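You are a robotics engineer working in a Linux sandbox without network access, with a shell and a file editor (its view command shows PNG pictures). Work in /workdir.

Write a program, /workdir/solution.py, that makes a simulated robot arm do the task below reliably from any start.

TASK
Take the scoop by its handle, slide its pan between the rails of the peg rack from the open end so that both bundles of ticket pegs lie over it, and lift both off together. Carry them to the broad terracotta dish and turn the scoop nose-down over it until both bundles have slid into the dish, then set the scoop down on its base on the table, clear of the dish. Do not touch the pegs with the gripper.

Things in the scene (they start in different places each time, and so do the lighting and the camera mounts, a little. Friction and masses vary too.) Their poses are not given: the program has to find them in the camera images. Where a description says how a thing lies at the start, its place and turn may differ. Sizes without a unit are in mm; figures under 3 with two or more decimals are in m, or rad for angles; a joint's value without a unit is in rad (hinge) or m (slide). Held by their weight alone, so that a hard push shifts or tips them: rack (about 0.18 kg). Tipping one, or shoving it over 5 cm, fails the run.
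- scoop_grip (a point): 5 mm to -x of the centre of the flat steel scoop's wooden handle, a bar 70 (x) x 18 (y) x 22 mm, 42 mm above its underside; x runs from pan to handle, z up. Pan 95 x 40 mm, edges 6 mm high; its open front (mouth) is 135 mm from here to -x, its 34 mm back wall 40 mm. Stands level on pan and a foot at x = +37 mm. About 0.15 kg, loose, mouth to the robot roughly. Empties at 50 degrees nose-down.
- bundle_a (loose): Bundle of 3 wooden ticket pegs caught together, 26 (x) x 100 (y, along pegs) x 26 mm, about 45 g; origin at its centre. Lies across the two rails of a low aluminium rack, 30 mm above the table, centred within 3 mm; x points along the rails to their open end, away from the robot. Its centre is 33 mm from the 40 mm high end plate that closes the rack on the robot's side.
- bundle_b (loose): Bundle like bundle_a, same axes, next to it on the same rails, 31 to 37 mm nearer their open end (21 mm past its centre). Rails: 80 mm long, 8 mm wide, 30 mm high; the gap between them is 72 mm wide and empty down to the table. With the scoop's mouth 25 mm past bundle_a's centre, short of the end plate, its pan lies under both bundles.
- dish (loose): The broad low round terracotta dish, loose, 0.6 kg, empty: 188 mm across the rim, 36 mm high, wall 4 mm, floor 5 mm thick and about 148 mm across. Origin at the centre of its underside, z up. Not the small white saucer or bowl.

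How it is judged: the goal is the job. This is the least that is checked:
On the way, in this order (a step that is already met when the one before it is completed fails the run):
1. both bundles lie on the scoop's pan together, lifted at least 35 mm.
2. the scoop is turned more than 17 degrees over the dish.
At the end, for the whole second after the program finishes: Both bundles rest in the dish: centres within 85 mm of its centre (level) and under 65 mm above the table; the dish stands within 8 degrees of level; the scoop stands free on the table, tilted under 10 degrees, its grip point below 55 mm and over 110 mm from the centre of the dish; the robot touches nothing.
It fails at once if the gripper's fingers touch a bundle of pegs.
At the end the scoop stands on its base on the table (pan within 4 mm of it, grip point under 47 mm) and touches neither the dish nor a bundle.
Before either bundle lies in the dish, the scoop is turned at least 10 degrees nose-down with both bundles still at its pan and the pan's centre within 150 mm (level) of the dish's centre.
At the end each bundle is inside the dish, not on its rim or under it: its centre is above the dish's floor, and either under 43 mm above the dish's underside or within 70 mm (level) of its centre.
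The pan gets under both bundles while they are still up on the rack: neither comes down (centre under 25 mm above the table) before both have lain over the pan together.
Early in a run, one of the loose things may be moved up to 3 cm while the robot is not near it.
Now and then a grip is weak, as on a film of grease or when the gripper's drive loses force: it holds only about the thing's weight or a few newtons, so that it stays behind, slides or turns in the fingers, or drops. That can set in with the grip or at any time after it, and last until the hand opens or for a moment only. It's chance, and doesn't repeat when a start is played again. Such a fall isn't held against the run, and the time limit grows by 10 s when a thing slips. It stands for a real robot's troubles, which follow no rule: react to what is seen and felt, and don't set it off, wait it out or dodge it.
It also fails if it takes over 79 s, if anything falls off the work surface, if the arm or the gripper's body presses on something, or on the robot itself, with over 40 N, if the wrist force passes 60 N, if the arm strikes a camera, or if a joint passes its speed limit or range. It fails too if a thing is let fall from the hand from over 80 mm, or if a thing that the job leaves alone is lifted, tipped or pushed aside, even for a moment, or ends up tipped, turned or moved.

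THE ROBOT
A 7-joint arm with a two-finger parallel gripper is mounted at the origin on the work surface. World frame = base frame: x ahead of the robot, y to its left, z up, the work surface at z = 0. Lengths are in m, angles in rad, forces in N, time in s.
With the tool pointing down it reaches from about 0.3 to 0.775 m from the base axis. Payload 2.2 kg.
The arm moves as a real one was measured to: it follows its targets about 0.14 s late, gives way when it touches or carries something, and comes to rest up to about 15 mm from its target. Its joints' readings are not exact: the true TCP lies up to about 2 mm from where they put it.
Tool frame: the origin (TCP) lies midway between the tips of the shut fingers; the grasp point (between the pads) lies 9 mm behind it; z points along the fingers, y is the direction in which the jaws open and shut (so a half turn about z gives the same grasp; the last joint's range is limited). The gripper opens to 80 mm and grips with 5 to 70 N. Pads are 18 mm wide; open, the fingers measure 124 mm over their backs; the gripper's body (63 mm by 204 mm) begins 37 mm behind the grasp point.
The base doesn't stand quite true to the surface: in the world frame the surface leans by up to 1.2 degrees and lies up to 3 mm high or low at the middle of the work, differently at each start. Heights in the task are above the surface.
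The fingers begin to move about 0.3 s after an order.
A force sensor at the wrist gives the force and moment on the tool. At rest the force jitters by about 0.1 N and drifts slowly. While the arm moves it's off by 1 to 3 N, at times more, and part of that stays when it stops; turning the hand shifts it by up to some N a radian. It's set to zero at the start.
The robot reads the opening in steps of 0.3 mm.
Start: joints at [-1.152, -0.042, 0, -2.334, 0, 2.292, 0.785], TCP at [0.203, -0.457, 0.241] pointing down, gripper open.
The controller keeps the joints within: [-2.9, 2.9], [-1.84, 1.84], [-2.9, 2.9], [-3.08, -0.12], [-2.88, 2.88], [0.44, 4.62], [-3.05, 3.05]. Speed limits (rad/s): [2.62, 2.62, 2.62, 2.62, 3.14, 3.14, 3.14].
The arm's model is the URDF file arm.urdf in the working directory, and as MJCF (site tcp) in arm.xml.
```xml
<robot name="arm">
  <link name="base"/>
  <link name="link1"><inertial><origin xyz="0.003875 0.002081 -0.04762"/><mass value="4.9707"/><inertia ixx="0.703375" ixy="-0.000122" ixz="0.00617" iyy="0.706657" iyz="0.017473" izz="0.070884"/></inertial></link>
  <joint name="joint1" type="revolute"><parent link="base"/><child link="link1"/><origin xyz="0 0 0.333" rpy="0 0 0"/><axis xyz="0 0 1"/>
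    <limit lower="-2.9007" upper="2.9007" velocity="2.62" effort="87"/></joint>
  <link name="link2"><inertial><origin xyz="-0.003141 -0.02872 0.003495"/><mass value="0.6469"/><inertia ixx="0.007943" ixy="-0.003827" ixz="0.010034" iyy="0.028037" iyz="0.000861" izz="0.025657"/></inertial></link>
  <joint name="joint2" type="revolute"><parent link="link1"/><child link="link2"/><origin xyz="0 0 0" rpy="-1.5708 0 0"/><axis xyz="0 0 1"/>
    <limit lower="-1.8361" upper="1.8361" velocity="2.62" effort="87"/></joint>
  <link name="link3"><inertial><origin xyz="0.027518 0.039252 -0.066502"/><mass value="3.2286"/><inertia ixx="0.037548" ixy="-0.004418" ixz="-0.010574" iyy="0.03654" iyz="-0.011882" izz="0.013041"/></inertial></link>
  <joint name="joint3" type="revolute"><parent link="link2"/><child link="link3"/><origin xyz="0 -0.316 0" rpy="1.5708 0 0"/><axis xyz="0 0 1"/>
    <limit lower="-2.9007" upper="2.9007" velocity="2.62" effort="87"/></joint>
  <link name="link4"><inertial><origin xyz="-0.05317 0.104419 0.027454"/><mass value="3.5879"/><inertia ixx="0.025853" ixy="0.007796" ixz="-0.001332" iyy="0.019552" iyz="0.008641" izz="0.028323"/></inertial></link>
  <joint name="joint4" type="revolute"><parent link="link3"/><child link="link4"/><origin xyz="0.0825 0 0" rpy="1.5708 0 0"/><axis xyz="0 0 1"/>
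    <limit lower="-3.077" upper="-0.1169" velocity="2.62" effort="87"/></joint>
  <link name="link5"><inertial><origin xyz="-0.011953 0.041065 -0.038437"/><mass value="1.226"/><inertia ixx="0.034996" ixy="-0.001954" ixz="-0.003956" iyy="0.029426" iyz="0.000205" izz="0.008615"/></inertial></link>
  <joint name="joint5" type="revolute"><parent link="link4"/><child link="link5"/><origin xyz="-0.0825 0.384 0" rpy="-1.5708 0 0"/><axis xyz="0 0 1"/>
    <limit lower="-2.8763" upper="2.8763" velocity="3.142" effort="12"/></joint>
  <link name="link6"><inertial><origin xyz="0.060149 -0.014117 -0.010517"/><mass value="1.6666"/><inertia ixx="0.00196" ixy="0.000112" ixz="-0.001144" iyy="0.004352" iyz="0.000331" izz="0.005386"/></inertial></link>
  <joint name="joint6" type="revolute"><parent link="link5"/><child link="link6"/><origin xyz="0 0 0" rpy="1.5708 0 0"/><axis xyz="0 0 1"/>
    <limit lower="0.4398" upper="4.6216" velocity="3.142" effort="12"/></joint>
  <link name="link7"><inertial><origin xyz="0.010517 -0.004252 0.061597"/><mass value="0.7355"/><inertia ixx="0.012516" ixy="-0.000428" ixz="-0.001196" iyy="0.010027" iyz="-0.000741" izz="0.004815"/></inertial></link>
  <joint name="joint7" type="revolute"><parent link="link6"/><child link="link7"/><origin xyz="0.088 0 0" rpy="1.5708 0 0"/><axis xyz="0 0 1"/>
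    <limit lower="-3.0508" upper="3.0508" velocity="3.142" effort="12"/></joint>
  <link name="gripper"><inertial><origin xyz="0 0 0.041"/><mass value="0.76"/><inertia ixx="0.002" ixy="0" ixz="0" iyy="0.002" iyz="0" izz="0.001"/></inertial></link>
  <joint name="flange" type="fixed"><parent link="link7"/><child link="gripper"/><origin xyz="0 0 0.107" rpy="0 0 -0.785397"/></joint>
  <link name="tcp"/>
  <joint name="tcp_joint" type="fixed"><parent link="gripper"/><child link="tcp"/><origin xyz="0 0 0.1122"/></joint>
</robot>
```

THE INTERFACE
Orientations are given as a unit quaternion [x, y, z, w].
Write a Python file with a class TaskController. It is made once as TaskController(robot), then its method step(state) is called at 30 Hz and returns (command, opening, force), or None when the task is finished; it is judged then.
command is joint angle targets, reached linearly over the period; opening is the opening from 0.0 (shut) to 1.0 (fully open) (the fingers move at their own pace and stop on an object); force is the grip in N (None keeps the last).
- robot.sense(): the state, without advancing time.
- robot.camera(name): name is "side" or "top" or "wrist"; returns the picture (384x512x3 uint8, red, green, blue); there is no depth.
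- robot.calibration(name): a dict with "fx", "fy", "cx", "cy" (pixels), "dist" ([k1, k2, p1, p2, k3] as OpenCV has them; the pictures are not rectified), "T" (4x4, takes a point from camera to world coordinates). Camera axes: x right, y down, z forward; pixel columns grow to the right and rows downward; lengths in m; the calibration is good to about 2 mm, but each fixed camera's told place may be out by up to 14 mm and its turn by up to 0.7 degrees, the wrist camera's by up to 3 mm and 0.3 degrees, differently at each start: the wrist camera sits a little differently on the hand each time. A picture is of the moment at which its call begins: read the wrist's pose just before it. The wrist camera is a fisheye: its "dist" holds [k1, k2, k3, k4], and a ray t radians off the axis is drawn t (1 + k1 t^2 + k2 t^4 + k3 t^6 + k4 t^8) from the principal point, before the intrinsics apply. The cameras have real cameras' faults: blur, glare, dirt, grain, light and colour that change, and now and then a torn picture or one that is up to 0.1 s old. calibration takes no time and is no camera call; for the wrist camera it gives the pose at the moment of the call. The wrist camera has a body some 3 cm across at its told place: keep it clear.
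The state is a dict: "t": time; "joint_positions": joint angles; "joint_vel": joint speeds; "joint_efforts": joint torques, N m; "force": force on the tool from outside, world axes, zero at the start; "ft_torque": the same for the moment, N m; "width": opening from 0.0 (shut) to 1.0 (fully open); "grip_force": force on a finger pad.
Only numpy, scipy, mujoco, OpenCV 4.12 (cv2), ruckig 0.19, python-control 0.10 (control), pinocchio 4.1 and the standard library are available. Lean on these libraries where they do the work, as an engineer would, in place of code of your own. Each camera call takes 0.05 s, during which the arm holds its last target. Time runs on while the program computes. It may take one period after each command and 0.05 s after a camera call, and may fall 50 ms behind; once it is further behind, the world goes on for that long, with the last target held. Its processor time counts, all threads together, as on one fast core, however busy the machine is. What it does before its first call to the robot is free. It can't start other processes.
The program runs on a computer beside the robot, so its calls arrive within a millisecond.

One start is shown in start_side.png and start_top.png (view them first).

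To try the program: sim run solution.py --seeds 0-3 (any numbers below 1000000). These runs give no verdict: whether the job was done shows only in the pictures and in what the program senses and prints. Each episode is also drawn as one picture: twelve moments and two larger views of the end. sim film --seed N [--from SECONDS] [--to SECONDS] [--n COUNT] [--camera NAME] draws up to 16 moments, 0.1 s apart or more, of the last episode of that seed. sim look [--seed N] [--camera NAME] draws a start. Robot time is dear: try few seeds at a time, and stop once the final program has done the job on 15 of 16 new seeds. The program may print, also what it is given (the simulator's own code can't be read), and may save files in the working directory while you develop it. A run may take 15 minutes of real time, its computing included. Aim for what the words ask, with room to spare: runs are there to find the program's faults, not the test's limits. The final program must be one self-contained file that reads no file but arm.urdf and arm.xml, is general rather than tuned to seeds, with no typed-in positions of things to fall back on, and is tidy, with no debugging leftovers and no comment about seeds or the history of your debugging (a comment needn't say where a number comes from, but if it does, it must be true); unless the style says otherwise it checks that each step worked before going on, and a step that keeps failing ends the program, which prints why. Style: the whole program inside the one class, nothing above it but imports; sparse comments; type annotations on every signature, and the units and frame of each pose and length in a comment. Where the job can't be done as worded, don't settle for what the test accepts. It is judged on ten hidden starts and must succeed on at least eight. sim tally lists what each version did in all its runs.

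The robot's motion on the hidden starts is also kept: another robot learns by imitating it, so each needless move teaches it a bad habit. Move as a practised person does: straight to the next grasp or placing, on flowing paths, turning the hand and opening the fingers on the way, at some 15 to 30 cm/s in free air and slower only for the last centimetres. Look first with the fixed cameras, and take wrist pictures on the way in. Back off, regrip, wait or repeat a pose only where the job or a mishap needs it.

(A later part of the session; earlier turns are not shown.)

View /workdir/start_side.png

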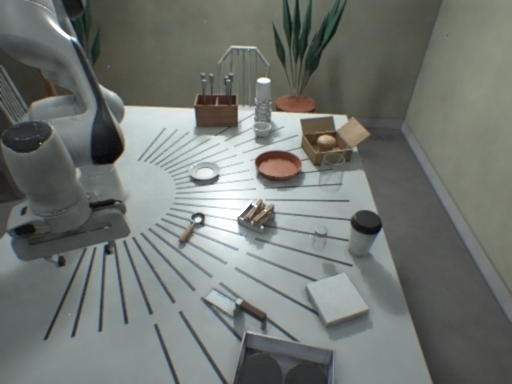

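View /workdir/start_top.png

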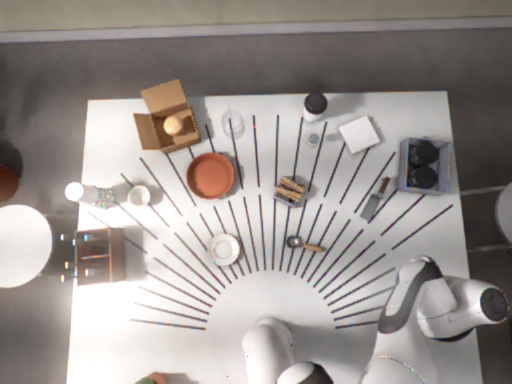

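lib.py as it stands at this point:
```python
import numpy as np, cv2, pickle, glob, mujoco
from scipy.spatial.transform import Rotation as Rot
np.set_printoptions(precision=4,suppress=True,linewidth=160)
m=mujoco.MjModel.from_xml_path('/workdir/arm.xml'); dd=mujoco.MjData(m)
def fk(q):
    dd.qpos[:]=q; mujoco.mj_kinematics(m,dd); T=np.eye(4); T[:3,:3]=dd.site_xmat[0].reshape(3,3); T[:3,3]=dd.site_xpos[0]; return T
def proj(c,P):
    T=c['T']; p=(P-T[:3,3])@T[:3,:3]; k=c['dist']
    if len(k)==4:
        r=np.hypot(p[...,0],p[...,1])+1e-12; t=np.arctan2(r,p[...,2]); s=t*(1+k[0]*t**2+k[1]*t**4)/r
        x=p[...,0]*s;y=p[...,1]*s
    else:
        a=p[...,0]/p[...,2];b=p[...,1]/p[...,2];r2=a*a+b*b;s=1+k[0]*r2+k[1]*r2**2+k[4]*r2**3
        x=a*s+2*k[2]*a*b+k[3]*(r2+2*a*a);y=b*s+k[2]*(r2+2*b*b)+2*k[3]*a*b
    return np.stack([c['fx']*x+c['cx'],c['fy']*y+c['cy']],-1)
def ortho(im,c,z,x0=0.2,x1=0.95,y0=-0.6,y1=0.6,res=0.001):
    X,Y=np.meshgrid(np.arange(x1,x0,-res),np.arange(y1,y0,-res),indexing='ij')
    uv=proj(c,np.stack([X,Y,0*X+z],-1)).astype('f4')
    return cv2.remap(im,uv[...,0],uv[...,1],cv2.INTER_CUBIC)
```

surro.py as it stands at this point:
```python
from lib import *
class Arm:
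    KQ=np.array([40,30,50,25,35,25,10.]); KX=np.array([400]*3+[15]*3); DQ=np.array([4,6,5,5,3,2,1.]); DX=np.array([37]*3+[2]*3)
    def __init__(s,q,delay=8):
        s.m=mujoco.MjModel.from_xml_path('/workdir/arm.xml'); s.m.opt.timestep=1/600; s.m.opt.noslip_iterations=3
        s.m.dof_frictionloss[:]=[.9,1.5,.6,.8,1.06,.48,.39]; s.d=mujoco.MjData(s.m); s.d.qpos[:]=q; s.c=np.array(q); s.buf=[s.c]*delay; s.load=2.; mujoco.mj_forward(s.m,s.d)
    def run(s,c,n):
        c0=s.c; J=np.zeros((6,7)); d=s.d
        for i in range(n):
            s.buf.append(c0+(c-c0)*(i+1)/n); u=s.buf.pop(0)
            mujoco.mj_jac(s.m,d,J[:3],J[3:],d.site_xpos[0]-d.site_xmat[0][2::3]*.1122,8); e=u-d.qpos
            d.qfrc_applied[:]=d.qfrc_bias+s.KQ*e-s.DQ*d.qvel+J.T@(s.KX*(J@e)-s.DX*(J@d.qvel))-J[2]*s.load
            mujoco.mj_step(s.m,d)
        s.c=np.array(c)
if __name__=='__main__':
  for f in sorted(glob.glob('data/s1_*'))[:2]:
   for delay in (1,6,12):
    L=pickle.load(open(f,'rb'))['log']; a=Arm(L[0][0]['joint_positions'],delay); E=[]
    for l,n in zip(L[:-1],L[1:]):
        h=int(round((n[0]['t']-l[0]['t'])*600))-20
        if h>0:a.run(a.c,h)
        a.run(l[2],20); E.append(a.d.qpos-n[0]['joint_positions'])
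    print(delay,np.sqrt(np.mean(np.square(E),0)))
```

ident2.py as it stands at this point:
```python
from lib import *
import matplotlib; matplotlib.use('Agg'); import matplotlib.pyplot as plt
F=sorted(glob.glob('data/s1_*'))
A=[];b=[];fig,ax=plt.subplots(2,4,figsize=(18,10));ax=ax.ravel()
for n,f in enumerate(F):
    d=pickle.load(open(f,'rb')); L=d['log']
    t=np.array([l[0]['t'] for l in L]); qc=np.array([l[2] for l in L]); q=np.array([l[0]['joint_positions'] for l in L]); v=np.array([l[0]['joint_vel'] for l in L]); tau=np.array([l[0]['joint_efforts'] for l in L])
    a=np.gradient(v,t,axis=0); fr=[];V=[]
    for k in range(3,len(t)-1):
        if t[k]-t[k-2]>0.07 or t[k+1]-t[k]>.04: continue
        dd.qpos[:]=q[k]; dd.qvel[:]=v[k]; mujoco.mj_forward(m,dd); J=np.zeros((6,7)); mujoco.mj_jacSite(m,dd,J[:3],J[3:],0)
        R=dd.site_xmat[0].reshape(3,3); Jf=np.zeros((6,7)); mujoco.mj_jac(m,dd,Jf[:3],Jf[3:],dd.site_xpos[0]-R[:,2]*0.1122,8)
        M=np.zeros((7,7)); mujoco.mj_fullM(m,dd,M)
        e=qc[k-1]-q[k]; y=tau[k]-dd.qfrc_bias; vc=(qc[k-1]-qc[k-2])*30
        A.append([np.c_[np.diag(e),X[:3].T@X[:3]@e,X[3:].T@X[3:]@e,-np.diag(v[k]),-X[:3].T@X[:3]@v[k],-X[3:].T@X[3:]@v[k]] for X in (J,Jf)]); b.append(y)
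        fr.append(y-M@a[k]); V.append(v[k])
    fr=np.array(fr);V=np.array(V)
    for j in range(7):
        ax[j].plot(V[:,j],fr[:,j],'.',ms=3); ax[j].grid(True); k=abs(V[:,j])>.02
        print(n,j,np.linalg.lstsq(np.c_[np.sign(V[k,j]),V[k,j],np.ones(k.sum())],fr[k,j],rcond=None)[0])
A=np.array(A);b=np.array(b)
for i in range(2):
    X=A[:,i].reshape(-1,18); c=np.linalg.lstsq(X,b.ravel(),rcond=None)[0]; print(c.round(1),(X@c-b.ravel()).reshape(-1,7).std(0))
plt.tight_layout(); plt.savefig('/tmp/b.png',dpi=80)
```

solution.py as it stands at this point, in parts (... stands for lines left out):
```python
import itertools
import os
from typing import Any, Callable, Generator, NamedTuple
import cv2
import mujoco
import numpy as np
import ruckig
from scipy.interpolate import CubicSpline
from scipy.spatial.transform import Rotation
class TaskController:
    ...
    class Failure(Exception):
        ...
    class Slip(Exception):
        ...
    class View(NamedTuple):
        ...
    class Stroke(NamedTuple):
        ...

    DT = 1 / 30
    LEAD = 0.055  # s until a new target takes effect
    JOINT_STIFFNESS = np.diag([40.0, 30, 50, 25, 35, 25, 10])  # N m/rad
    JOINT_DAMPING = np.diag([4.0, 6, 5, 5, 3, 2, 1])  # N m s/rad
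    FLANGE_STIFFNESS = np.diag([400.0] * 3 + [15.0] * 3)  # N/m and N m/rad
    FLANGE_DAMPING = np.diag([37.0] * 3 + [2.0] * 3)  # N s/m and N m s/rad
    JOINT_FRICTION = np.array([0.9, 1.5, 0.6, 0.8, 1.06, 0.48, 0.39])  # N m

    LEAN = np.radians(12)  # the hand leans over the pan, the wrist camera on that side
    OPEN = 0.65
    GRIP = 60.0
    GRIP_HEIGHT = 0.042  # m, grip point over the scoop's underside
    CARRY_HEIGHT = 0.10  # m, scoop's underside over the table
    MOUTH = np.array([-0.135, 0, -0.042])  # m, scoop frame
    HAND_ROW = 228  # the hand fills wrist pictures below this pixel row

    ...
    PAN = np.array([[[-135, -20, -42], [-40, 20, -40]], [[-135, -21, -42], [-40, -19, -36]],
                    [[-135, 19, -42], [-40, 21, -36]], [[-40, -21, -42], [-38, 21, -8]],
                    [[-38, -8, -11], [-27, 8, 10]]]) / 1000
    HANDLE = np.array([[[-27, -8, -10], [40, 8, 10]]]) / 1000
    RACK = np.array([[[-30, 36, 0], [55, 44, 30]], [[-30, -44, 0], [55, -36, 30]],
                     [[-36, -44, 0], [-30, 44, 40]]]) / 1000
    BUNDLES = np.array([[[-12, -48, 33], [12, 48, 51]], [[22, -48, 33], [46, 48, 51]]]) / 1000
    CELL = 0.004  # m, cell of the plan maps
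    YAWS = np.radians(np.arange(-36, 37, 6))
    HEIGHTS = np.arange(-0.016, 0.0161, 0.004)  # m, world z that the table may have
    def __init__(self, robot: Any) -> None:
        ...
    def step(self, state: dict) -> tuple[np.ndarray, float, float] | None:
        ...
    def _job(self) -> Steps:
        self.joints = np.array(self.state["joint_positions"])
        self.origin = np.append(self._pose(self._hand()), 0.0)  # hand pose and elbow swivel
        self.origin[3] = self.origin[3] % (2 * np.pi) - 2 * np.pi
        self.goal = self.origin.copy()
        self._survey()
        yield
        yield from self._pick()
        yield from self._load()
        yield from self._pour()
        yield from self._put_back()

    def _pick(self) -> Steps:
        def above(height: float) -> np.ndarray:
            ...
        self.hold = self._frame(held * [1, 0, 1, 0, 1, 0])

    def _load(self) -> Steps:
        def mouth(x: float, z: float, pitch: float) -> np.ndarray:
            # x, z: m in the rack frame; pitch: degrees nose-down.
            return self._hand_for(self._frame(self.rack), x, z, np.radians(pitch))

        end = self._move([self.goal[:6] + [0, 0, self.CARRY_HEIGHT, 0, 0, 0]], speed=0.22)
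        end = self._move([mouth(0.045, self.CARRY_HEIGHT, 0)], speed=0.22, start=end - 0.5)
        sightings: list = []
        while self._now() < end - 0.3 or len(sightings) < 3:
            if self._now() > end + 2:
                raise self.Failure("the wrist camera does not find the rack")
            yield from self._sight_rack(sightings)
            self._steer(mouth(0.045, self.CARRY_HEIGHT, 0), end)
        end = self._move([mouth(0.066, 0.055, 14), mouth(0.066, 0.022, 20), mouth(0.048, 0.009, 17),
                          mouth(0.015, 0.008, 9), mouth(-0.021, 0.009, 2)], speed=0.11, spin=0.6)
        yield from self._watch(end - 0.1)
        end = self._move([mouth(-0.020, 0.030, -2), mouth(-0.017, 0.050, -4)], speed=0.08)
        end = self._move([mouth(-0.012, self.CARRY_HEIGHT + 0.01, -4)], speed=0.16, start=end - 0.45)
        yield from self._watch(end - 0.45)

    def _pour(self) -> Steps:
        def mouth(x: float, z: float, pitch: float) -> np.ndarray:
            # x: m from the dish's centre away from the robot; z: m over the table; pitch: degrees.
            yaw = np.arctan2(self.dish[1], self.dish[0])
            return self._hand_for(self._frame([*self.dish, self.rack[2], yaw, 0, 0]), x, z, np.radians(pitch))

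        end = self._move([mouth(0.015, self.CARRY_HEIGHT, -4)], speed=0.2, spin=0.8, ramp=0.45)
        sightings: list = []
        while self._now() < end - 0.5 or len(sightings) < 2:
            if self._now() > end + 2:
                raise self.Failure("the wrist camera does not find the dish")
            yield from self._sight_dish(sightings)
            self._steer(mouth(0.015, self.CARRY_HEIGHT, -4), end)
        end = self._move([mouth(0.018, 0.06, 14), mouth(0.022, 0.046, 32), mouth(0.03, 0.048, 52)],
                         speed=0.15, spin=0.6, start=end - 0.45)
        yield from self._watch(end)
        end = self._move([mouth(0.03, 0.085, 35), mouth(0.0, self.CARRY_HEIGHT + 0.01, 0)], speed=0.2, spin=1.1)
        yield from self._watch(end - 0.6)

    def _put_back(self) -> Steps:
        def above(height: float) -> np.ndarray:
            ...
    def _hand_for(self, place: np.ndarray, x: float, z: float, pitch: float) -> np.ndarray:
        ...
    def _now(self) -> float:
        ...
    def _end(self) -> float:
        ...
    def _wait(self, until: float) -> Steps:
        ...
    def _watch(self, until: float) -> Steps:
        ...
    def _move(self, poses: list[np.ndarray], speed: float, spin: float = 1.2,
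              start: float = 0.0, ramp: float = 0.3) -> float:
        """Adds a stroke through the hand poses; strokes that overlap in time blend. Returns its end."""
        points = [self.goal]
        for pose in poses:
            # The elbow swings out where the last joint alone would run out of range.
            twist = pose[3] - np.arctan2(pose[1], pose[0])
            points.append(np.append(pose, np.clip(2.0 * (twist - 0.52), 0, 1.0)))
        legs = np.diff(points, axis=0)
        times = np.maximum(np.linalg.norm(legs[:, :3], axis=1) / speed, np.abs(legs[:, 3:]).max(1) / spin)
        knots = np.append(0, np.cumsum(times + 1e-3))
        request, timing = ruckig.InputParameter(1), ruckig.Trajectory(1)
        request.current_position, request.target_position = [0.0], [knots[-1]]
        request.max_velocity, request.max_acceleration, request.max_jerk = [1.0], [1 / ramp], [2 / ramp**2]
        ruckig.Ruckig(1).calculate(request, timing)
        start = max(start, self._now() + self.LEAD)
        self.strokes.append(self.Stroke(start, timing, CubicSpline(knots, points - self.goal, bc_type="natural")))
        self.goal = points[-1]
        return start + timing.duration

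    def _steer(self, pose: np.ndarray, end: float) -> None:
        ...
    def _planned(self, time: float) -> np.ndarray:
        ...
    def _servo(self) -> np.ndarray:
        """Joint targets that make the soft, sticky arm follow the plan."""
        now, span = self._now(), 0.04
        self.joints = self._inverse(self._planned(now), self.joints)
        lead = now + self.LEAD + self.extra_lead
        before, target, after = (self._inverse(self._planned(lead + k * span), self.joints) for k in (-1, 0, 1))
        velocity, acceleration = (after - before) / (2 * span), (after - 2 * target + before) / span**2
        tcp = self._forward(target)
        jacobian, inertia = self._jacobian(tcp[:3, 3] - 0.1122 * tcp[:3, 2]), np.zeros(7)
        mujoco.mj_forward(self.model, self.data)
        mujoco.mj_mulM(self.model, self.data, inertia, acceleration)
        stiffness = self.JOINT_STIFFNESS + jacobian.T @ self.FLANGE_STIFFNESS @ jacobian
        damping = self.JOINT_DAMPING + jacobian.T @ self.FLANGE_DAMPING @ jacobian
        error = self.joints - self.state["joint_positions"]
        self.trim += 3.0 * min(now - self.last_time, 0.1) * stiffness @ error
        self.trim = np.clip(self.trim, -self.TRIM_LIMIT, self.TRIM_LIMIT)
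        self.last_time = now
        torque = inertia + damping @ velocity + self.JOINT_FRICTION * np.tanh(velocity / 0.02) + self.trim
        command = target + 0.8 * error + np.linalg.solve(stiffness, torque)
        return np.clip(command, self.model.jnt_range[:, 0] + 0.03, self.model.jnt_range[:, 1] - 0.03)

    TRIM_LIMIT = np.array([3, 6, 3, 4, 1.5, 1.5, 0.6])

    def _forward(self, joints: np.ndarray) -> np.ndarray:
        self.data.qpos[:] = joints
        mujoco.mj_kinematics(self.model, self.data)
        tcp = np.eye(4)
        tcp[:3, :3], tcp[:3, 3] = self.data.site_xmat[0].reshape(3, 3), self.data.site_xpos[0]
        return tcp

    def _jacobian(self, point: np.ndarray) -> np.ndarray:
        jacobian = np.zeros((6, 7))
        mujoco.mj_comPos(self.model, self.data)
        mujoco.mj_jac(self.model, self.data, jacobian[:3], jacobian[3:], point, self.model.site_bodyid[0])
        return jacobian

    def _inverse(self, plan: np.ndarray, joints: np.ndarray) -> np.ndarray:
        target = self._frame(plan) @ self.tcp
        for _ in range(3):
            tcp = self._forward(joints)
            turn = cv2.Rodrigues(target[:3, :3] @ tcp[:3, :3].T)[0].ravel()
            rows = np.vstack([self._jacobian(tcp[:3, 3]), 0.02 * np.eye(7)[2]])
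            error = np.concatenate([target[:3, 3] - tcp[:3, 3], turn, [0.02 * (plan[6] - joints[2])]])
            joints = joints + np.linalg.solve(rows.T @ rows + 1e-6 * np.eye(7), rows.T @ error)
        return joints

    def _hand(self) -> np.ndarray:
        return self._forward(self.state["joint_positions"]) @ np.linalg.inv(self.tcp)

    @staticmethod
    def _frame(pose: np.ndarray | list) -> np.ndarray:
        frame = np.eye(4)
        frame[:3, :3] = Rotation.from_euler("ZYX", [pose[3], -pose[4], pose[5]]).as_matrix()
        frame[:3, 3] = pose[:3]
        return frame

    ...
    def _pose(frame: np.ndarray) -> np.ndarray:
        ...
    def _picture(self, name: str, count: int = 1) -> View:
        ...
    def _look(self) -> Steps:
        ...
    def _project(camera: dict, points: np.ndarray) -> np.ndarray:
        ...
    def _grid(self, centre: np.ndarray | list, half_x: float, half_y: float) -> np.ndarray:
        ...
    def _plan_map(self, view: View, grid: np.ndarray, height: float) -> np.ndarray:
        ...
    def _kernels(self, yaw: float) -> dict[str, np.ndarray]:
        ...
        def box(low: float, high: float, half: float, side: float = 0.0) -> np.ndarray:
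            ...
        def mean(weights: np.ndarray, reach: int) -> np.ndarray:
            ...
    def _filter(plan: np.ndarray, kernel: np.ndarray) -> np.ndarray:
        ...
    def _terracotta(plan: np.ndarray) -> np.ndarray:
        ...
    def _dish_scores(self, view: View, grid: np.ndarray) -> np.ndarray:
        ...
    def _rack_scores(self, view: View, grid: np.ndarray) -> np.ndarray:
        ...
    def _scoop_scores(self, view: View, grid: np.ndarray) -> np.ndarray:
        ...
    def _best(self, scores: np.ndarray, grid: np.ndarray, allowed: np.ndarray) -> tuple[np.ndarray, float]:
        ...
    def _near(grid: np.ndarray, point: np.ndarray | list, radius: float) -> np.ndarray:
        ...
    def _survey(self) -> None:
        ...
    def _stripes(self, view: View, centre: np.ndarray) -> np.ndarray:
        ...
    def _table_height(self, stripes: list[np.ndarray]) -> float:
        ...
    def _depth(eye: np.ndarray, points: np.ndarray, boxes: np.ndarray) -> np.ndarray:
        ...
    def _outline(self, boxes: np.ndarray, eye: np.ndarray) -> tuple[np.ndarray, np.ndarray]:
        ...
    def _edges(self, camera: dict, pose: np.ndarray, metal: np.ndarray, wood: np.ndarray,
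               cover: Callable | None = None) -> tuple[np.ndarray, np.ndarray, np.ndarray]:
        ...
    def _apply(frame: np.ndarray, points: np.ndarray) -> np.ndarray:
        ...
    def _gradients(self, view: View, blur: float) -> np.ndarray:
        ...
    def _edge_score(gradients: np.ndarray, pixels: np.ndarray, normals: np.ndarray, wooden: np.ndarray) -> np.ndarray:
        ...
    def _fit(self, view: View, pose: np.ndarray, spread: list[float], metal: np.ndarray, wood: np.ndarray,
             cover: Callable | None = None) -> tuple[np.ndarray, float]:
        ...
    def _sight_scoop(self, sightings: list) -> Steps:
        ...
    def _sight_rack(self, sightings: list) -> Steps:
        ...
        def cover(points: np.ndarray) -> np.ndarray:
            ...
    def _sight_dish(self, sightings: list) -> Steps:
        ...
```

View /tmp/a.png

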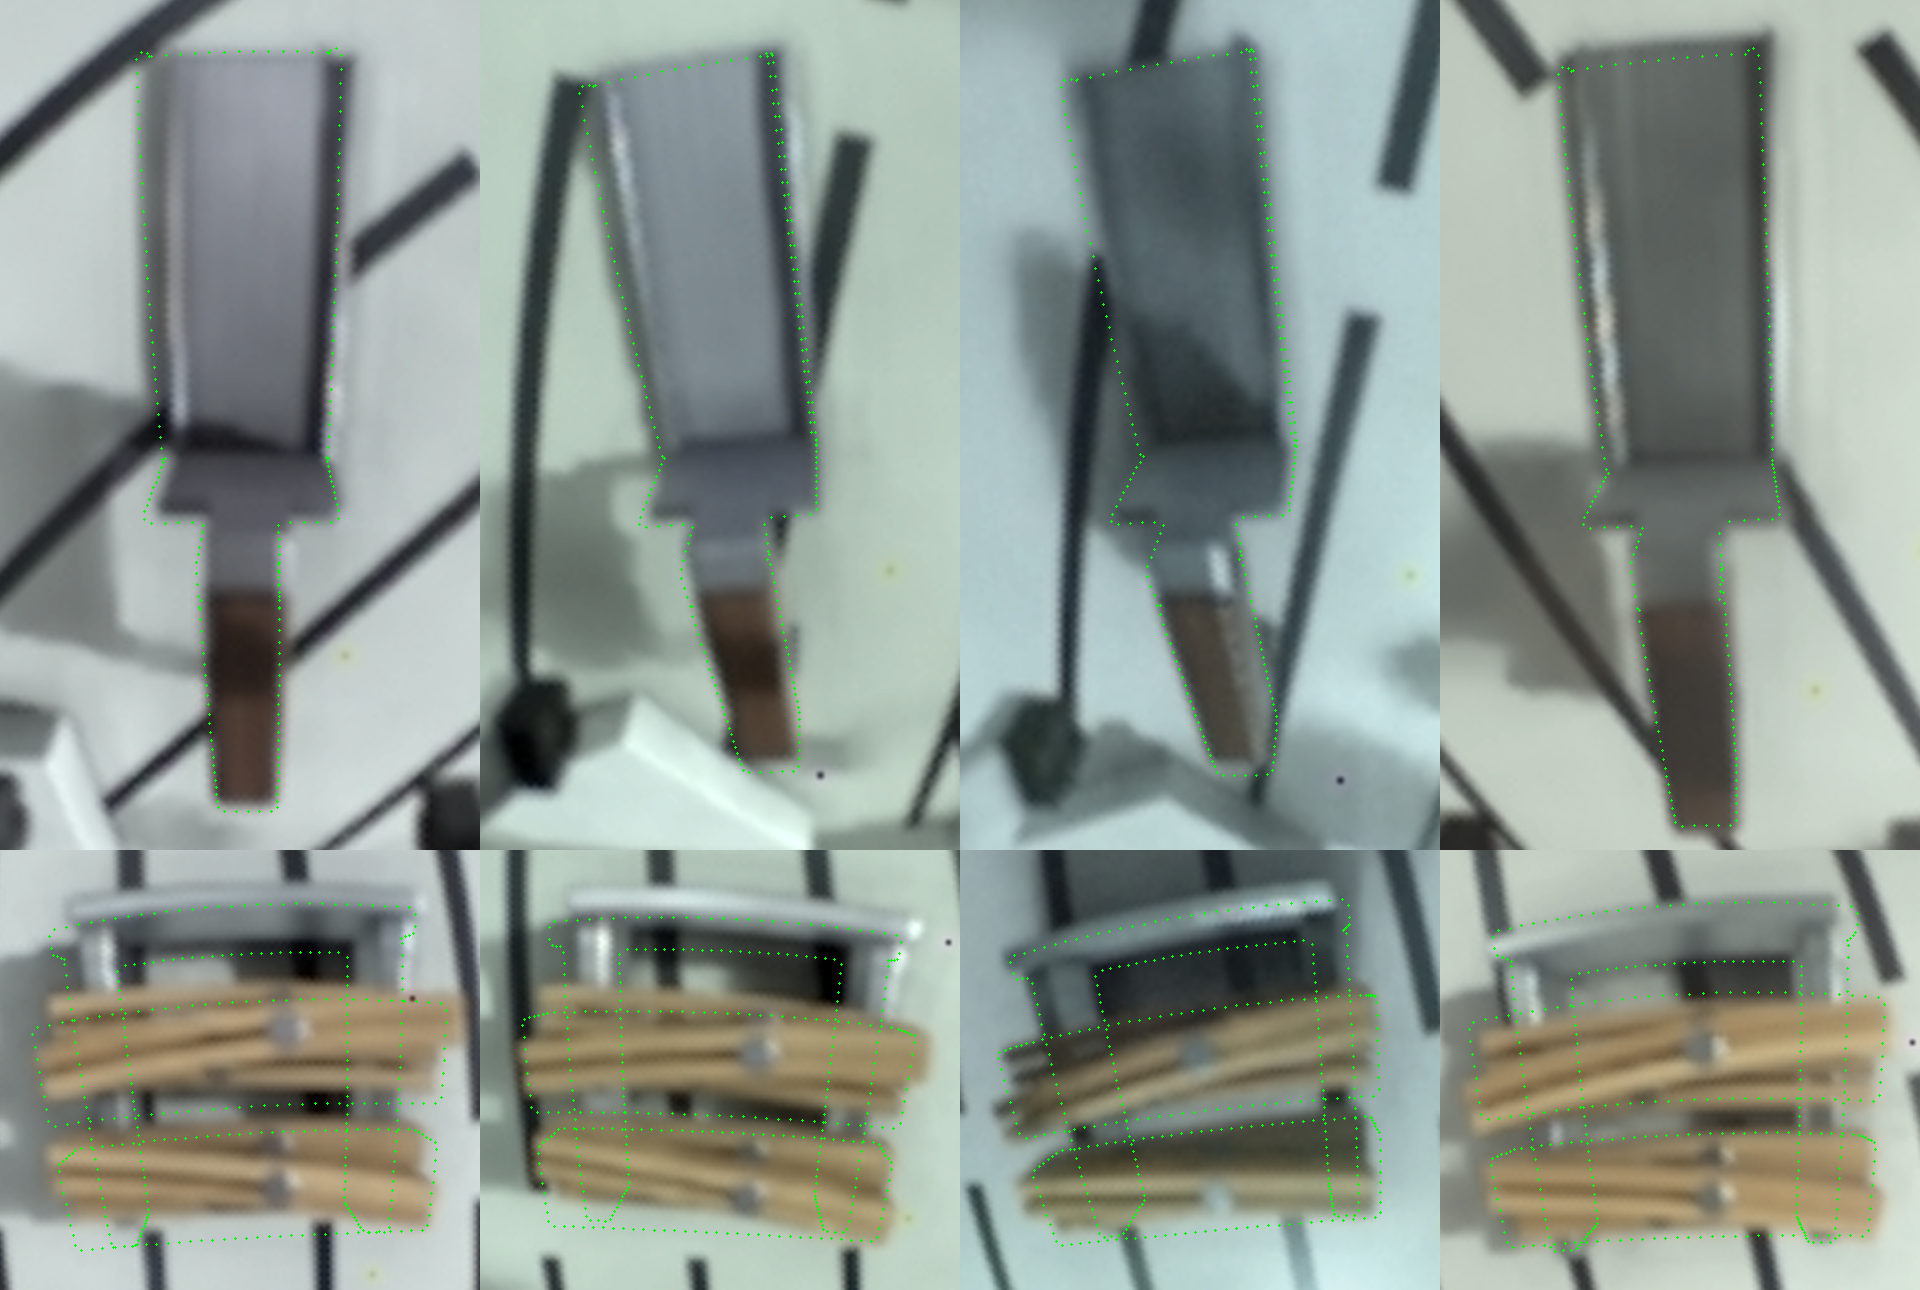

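```bash
cd /workdir; cat > dry.py <<'E'
from lib import *
import solution, sys, time
from surro import Arm
import matplotlib; matplotlib.use('Agg'); import matplotlib.pyplot as plt
class R:
    def __init__(s): s.a=Arm(np.array([-1.152,-0.042,0,-2.334,0,2.292,0.785]),14); s.w=1; s.log=[]
    def sense(s): return dict(t=s.a.d.time,joint_positions=s.a.d.qpos.copy(),joint_vel=s.a.d.qvel.copy(),width=s.w,grip_force=60*(s.w<.23),force=np.zeros(3),ft_torque=np.zeros(3))
class C(solution.TaskController):
    def _survey(s): s.scoop=np.array([*s.S[0][:2],.042,s.S[0][2],0,0]); s.rack=np.array([*s.S[1][:2],0,s.S[1][2],0,0]); s.dish=np.array(s.S[2])
    def _picture(s,n,c=1): s.robot.a.run(s.robot.a.c,30); s.state=s.robot.sense()
    def _sight_scoop(s,L): yield from s._look(); yield; L.append(0); s.scoop[:2]+=(len(L)==1)*np.array([.015,-.02])
    def _sight_rack(s,L): yield from s._look(); yield; L.append(0); s.rack[:4]+=(len(L)==3)*np.array([.015,-.02,0,.1])
    def _sight_dish(s,L): yield from s._look(); L.append(0)
def run(S,cls=C):
    r=R(); c=cls(r); c.S=S; L=[]
    while 1:
        st=r.sense(); o=c.step(st)
        if o is None: break
        r.w+=np.clip(max(o[1],.225)-r.w,-.03,.03); r.a.load=2+1.8*(r.w<.23); r.a.run(o[0],20); st=r.sense(); c.state=st
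        H=c._hand(); P=c._frame(c._planned(st['t'])); M=np.r_[c.MOUTH,1]
        L.append(np.r_[st['t'],H[:3,3],(H@M-P@M)[:3],st['joint_positions'],st['joint_vel'],(H@M)[:3]])
    return np.array(L)
if __name__=='__main__':
  fig,ax=plt.subplots(4,3,figsize=(19,13))
  for k,S in enumerate([[(.6,-.33,.35),(.62,-.05,-.3),(.56,.4)],[(.6,.3,-.3),(.43,.1,.3),(.38,-.31)],[(.45,-.36,.3),(.5,0,0),(.4,.27)]]):
    t=time.process_time(); L=run(S); print(L[-1,0],time.process_time()-t,L[:,7:14].min(0),L[:,7:14].max(0),abs(L[:,14:21]).max(0))
    ax[0,k].plot(L[:,0],L[:,4:7]*1000); ax[1,k].plot(L[1:,0],np.linalg.norm(np.diff(L[:,1:4],axis=0),axis=1)/np.diff(L[:,0])); ax[2,k].plot(L[:,0],L[:,14:21]); ax[3,k].plot(L[:,0],L[:,[3,23]])
  for a in ax.ravel(): a.grid()
  plt.tight_layout(); plt.savefig('/tmp/b.png',dpi=95)
E
OMP_NUM_THREADS=1 python dry.py
```

View /tmp/b.png

```text
20.89999999999723 1.1820982189999998 [-1.152  -0.042  -0.0039 -2.3342 -0.6696  1.6091 -3.0048] [ 0.6231  1.4978  0.6974 -0.4279  0.008   3.7649  0.785 ] [0.7774 3.7601 0.5116 2.414  0.5812 6.3002 1.9136]
19.99999999999805 1.160435367 [-1.152  -0.2604 -0.0023 -2.6755 -0.3158  2.292  -3.0527] [ 0.4448  0.7456  0.0045 -1.7982  1.5465  4.1666  0.785 ] [0.731  0.634  0.0587 0.7063 4.421  2.0998 2.3328]
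19.99999999999805 1.1732826200000002 [-1.6666 -0.042  -0.003  -2.5629 -1.0296  2.292  -3.0189] [ 0.595   0.9776  0.9326 -1.8125  0.9329  4.1824  0.785 ] [0.9684 0.8302 0.4776 0.6215 3.8069 2.1089 1.7839]
```

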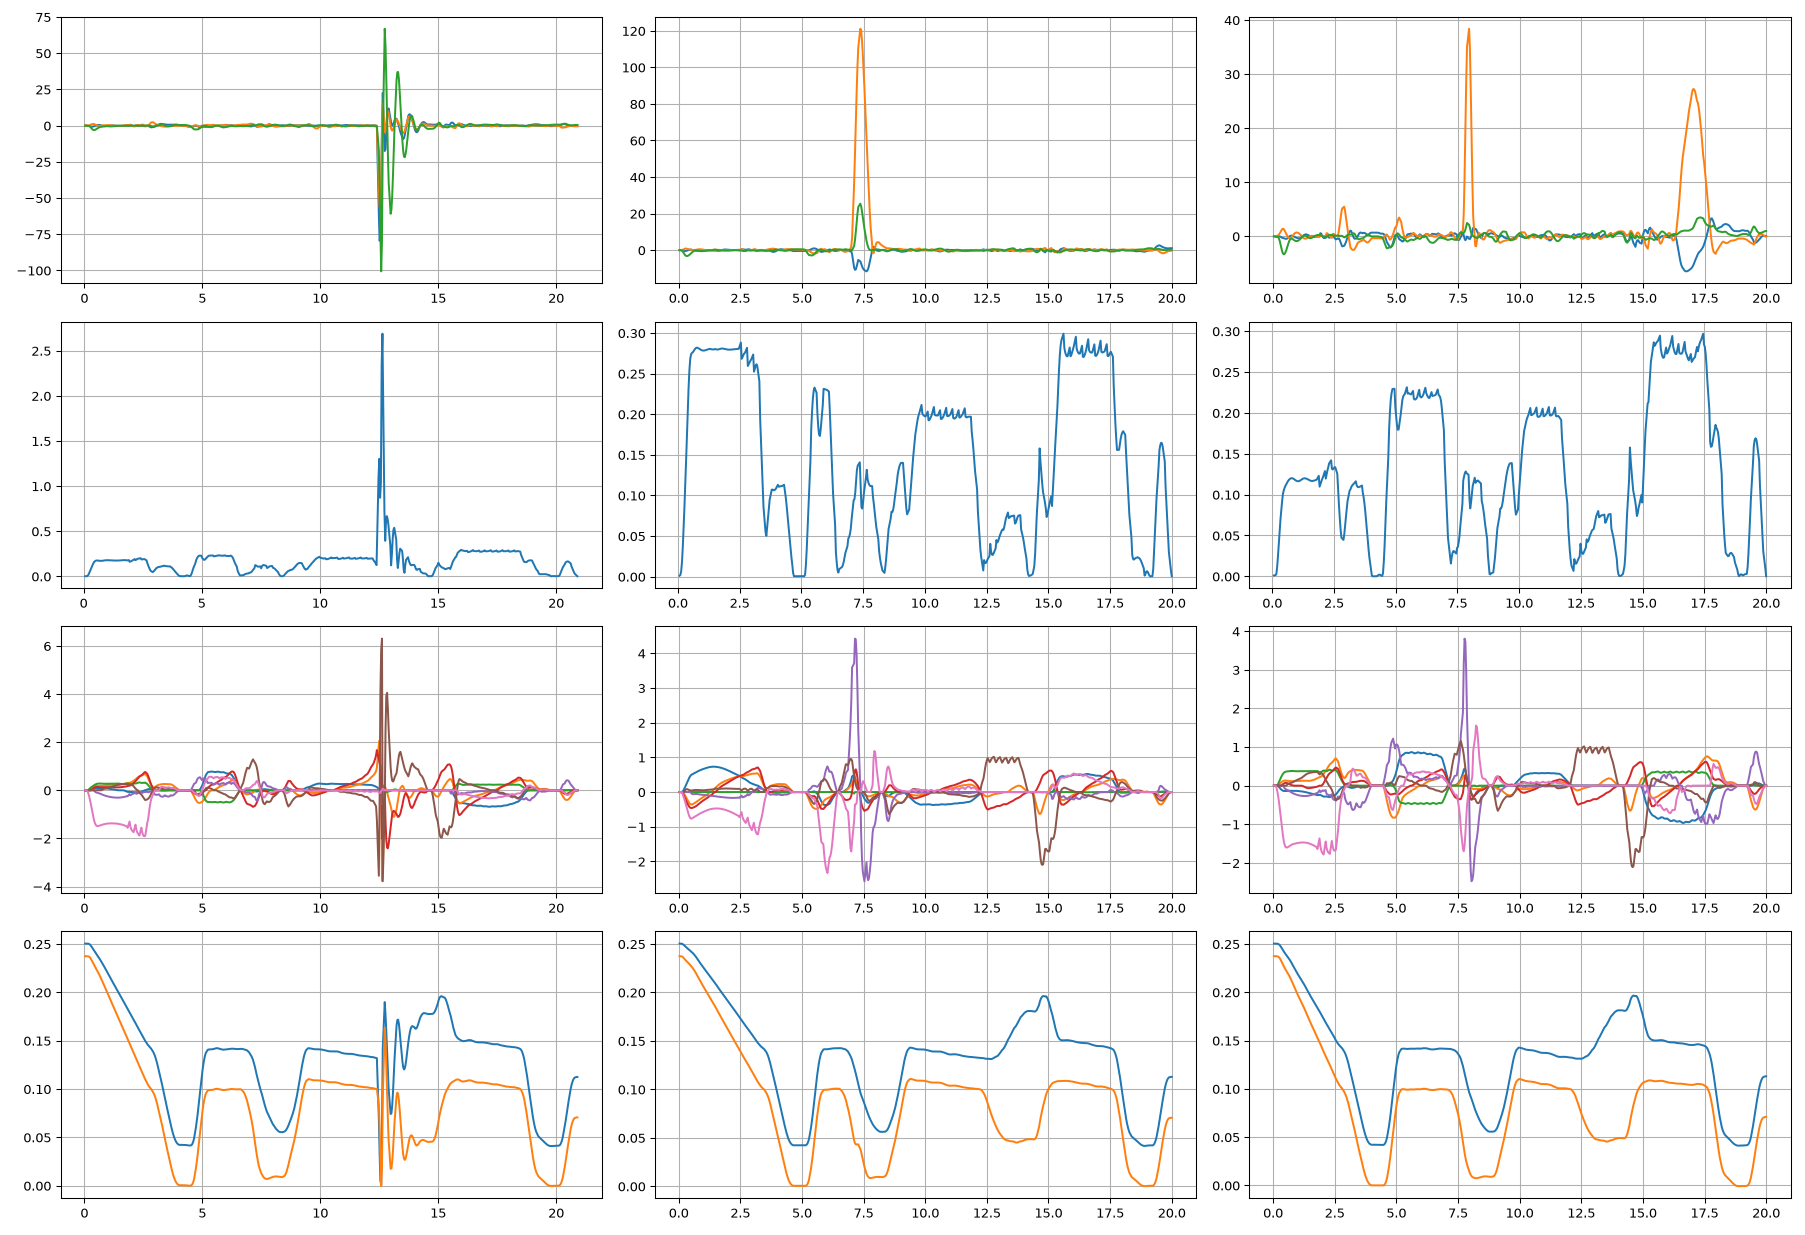

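```bash
cd /workdir; python - <<'E'
s=open('solution.py').read()
a=s.index('    def _inverse('); b=s.index('    def _hand(self)')
s=s[:a]+'''    def _inverse(self, plan: np.ndarray, joints: np.ndarray) -> np.ndarray:
        """Joints for [hand pose, swivel]; the spare freedom keeps joints 5 and 7 out of trouble."""
        target = self._frame(plan) @ self.tcp
        for _ in range(4):
            tcp = self._forward(joints)
            turn = cv2.Rodrigues(target[:3, :3] @ tcp[:3, :3].T)[0].ravel()
            straight, wound = max(joints[3] + 0.9, 0), max(-2.5 - joints[6], 0)
            posture = 0.004 * np.array([0, 0, plan[6] - joints[2], -100 * straight**2, -0.8 * joints[4], 0, 4 * wound**2])
            slopes = 0.004 * np.diag([0, 0, 1, 200 * straight, 0.8, 0, 8 * wound])
            rows = np.vstack([self._jacobian(tcp[:3, 3]), slopes])
            error = np.concatenate([target[:3, 3] - tcp[:3, 3], turn, posture])
            joints = joints + np.linalg.solve(rows.T @ rows + 5e-6 * np.eye(7), rows.T @ error)
        return joints

'''+s[b:]
s=s.replace("np.clip(2.0 * (twist - 0.52), 0, 1.0)","np.clip(2.0 * (twist - 0.3), 0, 1.3)")
s=s.replace("mouth(0.045, self.CARRY_HEIGHT, 0)","hover()")
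s=s.replace('''        end = self._move([self.goal[:6] + [0, 0, self.CARRY''','''        def hover() -> np.ndarray:
            return mouth(min(0.045, self.MOUTH_REACH - np.hypot(*self.rack[:2])), self.CARRY_HEIGHT, 0)

        end = self._move([self.goal[:6] + [0, 0, self.CARRY''')
s=s.replace("mouth(0.015, self.CARRY_HEIGHT, -4)","hover()")
s=s.replace('''        end = self._move([hover()], speed=0.2, spin=0.8''','''        def near() -> float:
            return min(-0.01, self.MOUTH_REACH - np.hypot(*self.dish))

        def hover() -> np.ndarray:
            return mouth(near(), self.CARRY_HEIGHT, -2)

        end = self._move([hover()], speed=0.2, spin=0.8''')
s=s.replace("mouth(0.018, 0.06, 14)","mouth(near() + 0.02, 0.065, 14)").replace("mouth(0.0, self.CARRY_HEIGHT + 0.01, 0)","mouth(near(), self.CARRY_HEIGHT + 0.01, 0)")
s=s.replace("    MOUTH = ","    MOUTH_REACH = 0.665  # m from the base axis, with the scoop level\n    MOUTH = ")
open('solution.py','w').write(s)
E
cat > sweep.py <<'E'
from dry import *
from multiprocessing import Pool
def one(i):
    g=np.random.default_rng(i); sg=g.choice([-1,1]); e=lambda a,b:np.clip(g.uniform(a-.2*(b-a),b+.2*(b-a)),a,b)
    S=[(e(.44,.65),sg*e(.14,.38),e(-.38,.38)),(e(.42,.62),e(-.11,.14),e(-.35,.35)),(e(.37,.58),-sg*e(.18,.42))]
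    L=run(S); return np.ravel(sum(map(list,S),[])).round(2),abs(L[:,4:7]).max().round(4),L[abs(L[:,4:7]).max(1).argmax(),0].round(1),L[:,13].min().round(2),L[:,12].max().round(2),abs(L[:,9]).max().round(2),abs(L[:,14:21]).max(0).round(1)
if __name__=='__main__':
    R=Pool(4).map(one,range(80)); R.sort(key=lambda r:-r[1])
    for r in R[:10]+R[40:42]: print(*r)
    print(np.max([r[-1] for r in R],0),min(r[3] for r in R),max(r[4] for r in R))
E
OMP_NUM_THREADS=1 python sweep.py
```

```text
[ 0.44 -0.14  0.38  0.62  0.03  0.35  0.58  0.26] 0.0056 2.8 -2.8 3.87 1.23 [4.5 1.5 4.3 1.  3.3 1.9 2.1]
[ 0.54 -0.29 -0.38  0.42  0.14 -0.35  0.37  0.42] 0.0035 0.5 -2.55 4.03 0.54 [1.6 0.6 1.5 0.7 2.  1.9 2.2]
[ 0.47 -0.33  0.14  0.62 -0.11  0.33  0.47  0.28] 0.0035 0.5 -2.77 4.05 0.93 [1.3 0.9 1.1 0.7 1.2 2.  1.9]
[ 0.62 -0.25 -0.38  0.62 -0.05 -0.29  0.58  0.3 ] 0.0035 0.5 -2.38 3.83 0.06 [0.5 0.5 0.2 0.8 0.4 1.9 2.1]
[ 0.57 -0.26  0.21  0.56  0.14  0.09  0.48  0.39] 0.0035 0.5 -2.75 3.91 0.72 [0.9 0.7 1.1 0.7 0.9 1.9 2. ]
[ 0.5  -0.33  0.38  0.56  0.03  0.26  0.54  0.29] 0.0034 0.4 -2.82 3.93 1.15 [1.2 1.5 1.2 0.7 1.5 1.9 1.9]
[ 0.64  0.27 -0.23  0.42 -0.03 -0.09  0.37 -0.18] 0.0033 0.3 -2.5 4.33 0.13 [0.7 0.9 0.4 0.7 0.5 2.2 1.4]
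[ 0.65  0.35 -0.29  0.46  0.14 -0.35  0.57 -0.4 ] 0.0033 0.3 -2.36 3.74 0.48 [1.3 0.6 1.2 0.9 1.4 1.9 1.2]
[ 0.65  0.2   0.31  0.62 -0.02 -0.06  0.44 -0.18] 0.0033 0.3 -2.5 4.2 0.06 [0.7 0.7 0.2 0.8 0.4 2.  1.8]
[ 0.65  0.16 -0.34  0.48 -0.08  0.17  0.37 -0.42] 0.0033 0.3 -2.71 4.03 0.45 [0.8 0.5 0.6 0.7 0.5 1.9 1.4]
[ 0.46  0.14  0.16  0.51  0.14  0.34  0.57 -0.18] 0.0032 0.3 -2.61 3.95 0.2 [0.7 0.7 0.5 0.9 0.6 1.9 2. ]
[ 0.52 -0.29  0.01  0.54  0.04  0.35  0.37  0.38] 0.0032 0.5 -2.75 4.09 0.6 [1.1 0.5 1.1 0.6 0.7 2.  2.1]
[4.5 1.7 4.3 1.2 3.3 2.2 2.4] -2.87 4.33
```

```bash
cd /workdir; python - <<'E'
s=open('solution.py').read()
a=s.index('    def _inverse('); b=s.index('    def _hand(self)')
s=s[:a]+'''    def _inverse(self, time: float, since: float) -> np.ndarray:
        """Planned joints at time, from those at since; the elbow yields to joints 4, 5 and 7."""
        plan, joints = self._planned(time), self.joints
        target, drag = self._frame(plan) @ self.tcp, np.sqrt(0.15 / max(time - since, 0.01))
        for _ in range(3):
            tcp = self._forward(joints)
            turn = cv2.Rodrigues(target[:3, :3] @ tcp[:3, :3].T)[0].ravel()
            straight, wound = max(joints[3] + 0.9, 0), max(-2.5 - joints[6], 0)
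            posture = [0, 0, plan[6] - joints[2], -100 * straight**2, -0.6 * joints[4], 0, 4 * wound**2]
            slopes = np.diag([0, 0, 1, 200 * straight, 0.6, 0, 8 * wound])
            rows = np.vstack([250 * self._jacobian(tcp[:3, 3]), slopes, drag * np.eye(7)])
            error = np.concatenate([250 * (target - tcp)[:3, 3], 250 * turn, posture, drag * (self.joints - joints)])
            joints = joints + np.linalg.solve(rows.T @ rows, rows.T @ error)
        return joints

'''+s[b:]
s=s.replace("np.clip(2.0 * (twist - 0.3), 0, 1.3)","np.clip(1.7 * (twist - 0.35), 0, 1.1)")
s=s.replace("self._inverse(self._planned(now), self.joints)","self._inverse(now, self.last_time)").replace("self._inverse(self._planned(lead + k * span), self.joints)","self._inverse(lead + k * span, now)")
s=s.replace("spin=1.9","spin=1.8").replace("spin=1.1","spin=1.0")
s=s.replace('''        self.last_time = now
        torque''','''        torque''').replace('''        return np.clip(command, self.model.jnt_range[:, 0] + 0.03, self.model.jnt_range[:, 1] - 0.03)
''','''        stride = self.SPEED_CAP * min(now - self.last_time, 0.09)
        command = np.clip(command, self.command - stride, self.command + stride)
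        self.command, self.last_time = np.clip(command, *(self.model.jnt_range + [0.03, -0.03]).T), now
        return self.command
''').replace('''
    TRIM_LIMIT = np.array([3, 6, 3, 4, 1.5, 1.5, 0.6])
''','').replace('''0.39])  # N m
''','''0.39])  # N m
    TRIM_LIMIT = np.array([3, 6, 3, 4, 1.5, 1.5, 0.6])  # N m
    SPEED_CAP = np.array([1.9] * 4 + [2.4] * 3)  # rad/s
''').replace('self.joints = np.array(self.state','self.joints = self.command = np.array(self.state')
open('solution.py','w').write(s)
E
sed -i 's/range(80)/range(160)/' sweep.py; OMP_NUM_THREADS=1 python sweep.py
cat > dev.py <<'E'
import sys; sys.path.insert(0,'/workdir')
import numpy as np, pickle, time, solution
np.set_printoptions(precision=4,suppress=True,linewidth=200)
class Spy:
    def __init__(s,r,o): s.r=r; s.o=o
    def sense(s): return s.r.sense()
    def calibration(s,n): s.c=s.r.calibration(n); return s.c
    def camera(s,n):
        im=s.r.camera(n); o=s.o; f=sys._getframe(); names=[]
        while f: names.append(f.f_code.co_name); f=f.f_back
        o.pics.append((im,s.c,o.state,n,names,o.hold.copy())); return im
class TaskController(solution.TaskController):
    def __init__(s,r):
        s.pics=[]; s.log=[]; s.dbgs=[]; s.dbg=None; super().__init__(Spy(r,s))
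    def meddle(s,o): return o
    def step(s,st):
        try: o=super().step(st)
        except Exception:
            import traceback; print(traceback.format_exc()); o=None
        if s.dbg is not None: s.dbgs.append((st['t'],len(s.pics)-1,s.dbg)); s.dbg=None
        if o is None:
            n=time.time_ns(); print('saved',n,s.scoop,s.rack,s.dish,s._pose(s.hold))
            pickle.dump(dict(pics=s.pics,log=s.log,dbgs=s.dbgs,scoop=s.scoop,rack=s.rack,dish=s.dish,hold=s.hold),open(f'/workdir/data/r_{n}.pkl','wb'))
        else:
            o=s.meddle(o); s.log.append((st,o,s.state['t'],s.joints.copy()))
        return o
E
```

```text
[ 0.44 -0.31  0.38  0.6   0.14 -0.27  0.4   0.25] 0.0855 16.7 -2.95 4.2 1.21 [2.  1.3 2.1 0.9 1.6 2.1 1.8]
[ 0.46 -0.38  0.12  0.5   0.02 -0.03  0.37  0.23] 0.0395 16.6 -2.96 4.29 1.0 [2.1 0.9 1.7 0.6 1.3 2.2 1.8]
[ 0.44 -0.14  0.38  0.62  0.03  0.35  0.58  0.26] 0.0363 16.3 -2.95 3.87 1.28 [2.2 0.9 2.1 1.1 2.6 1.9 2.2]
[ 0.44 -0.38  0.24  0.53 -0.08  0.1   0.43  0.33] 0.0194 17.6 -2.88 4.06 1.12 [2.1 1.2 1.5 0.7 1.3 2.  1.7]
[ 0.44 -0.18  0.16  0.54  0.04  0.04  0.44  0.42] 0.0154 18.0 -2.96 3.94 0.93 [2.1 0.6 2.1 1.  1.3 1.9 2.4]
[ 0.44 -0.24  0.22  0.55  0.07 -0.06  0.48  0.42] 0.0102 17.9 -2.88 3.87 1.06 [2.  1.  1.6 1.1 1.8 1.9 2.1]
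[ 0.48 -0.38  0.38  0.44 -0.1   0.35  0.48  0.42] 0.0091 3.2 -2.9 3.88 1.24 [1.7 1.4 1.1 1.  1.5 1.9 1.7]
[ 0.53 -0.38  0.38  0.42 -0.11 -0.05  0.58  0.4 ] 0.0088 3.2 -2.9 3.72 1.19 [1.2 1.3 1.  1.  1.3 1.9 1.8]
[ 0.5  -0.33  0.38  0.56  0.03  0.26  0.54  0.29] 0.0079 3.2 -2.86 3.93 1.13 [1.4 1.2 1.  0.8 1.2 1.9 1.7]
[ 0.65 -0.38  0.38  0.52  0.05 -0.2   0.49  0.24] 0.0076 3.2 -2.95 4.07 1.16 [1.  1.2 1.2 1.2 1.2 2.  2. ]
[ 0.57 -0.37 -0.22  0.57  0.    0.35  0.49  0.42] 0.0047 15.9 -2.75 3.85 0.43 [0.7 0.5 0.5 0.9 0.5 1.9 2.1]
[ 0.48 -0.24  0.13  0.51  0.01  0.07  0.43  0.18] 0.0047 3.2 -2.84 4.22 0.74 [1.6 0.6 1.2 0.6 0.9 2.1 2.1]
[2.2 1.4 2.1 1.4 2.6 2.2 2.4] -2.96 4.33
```

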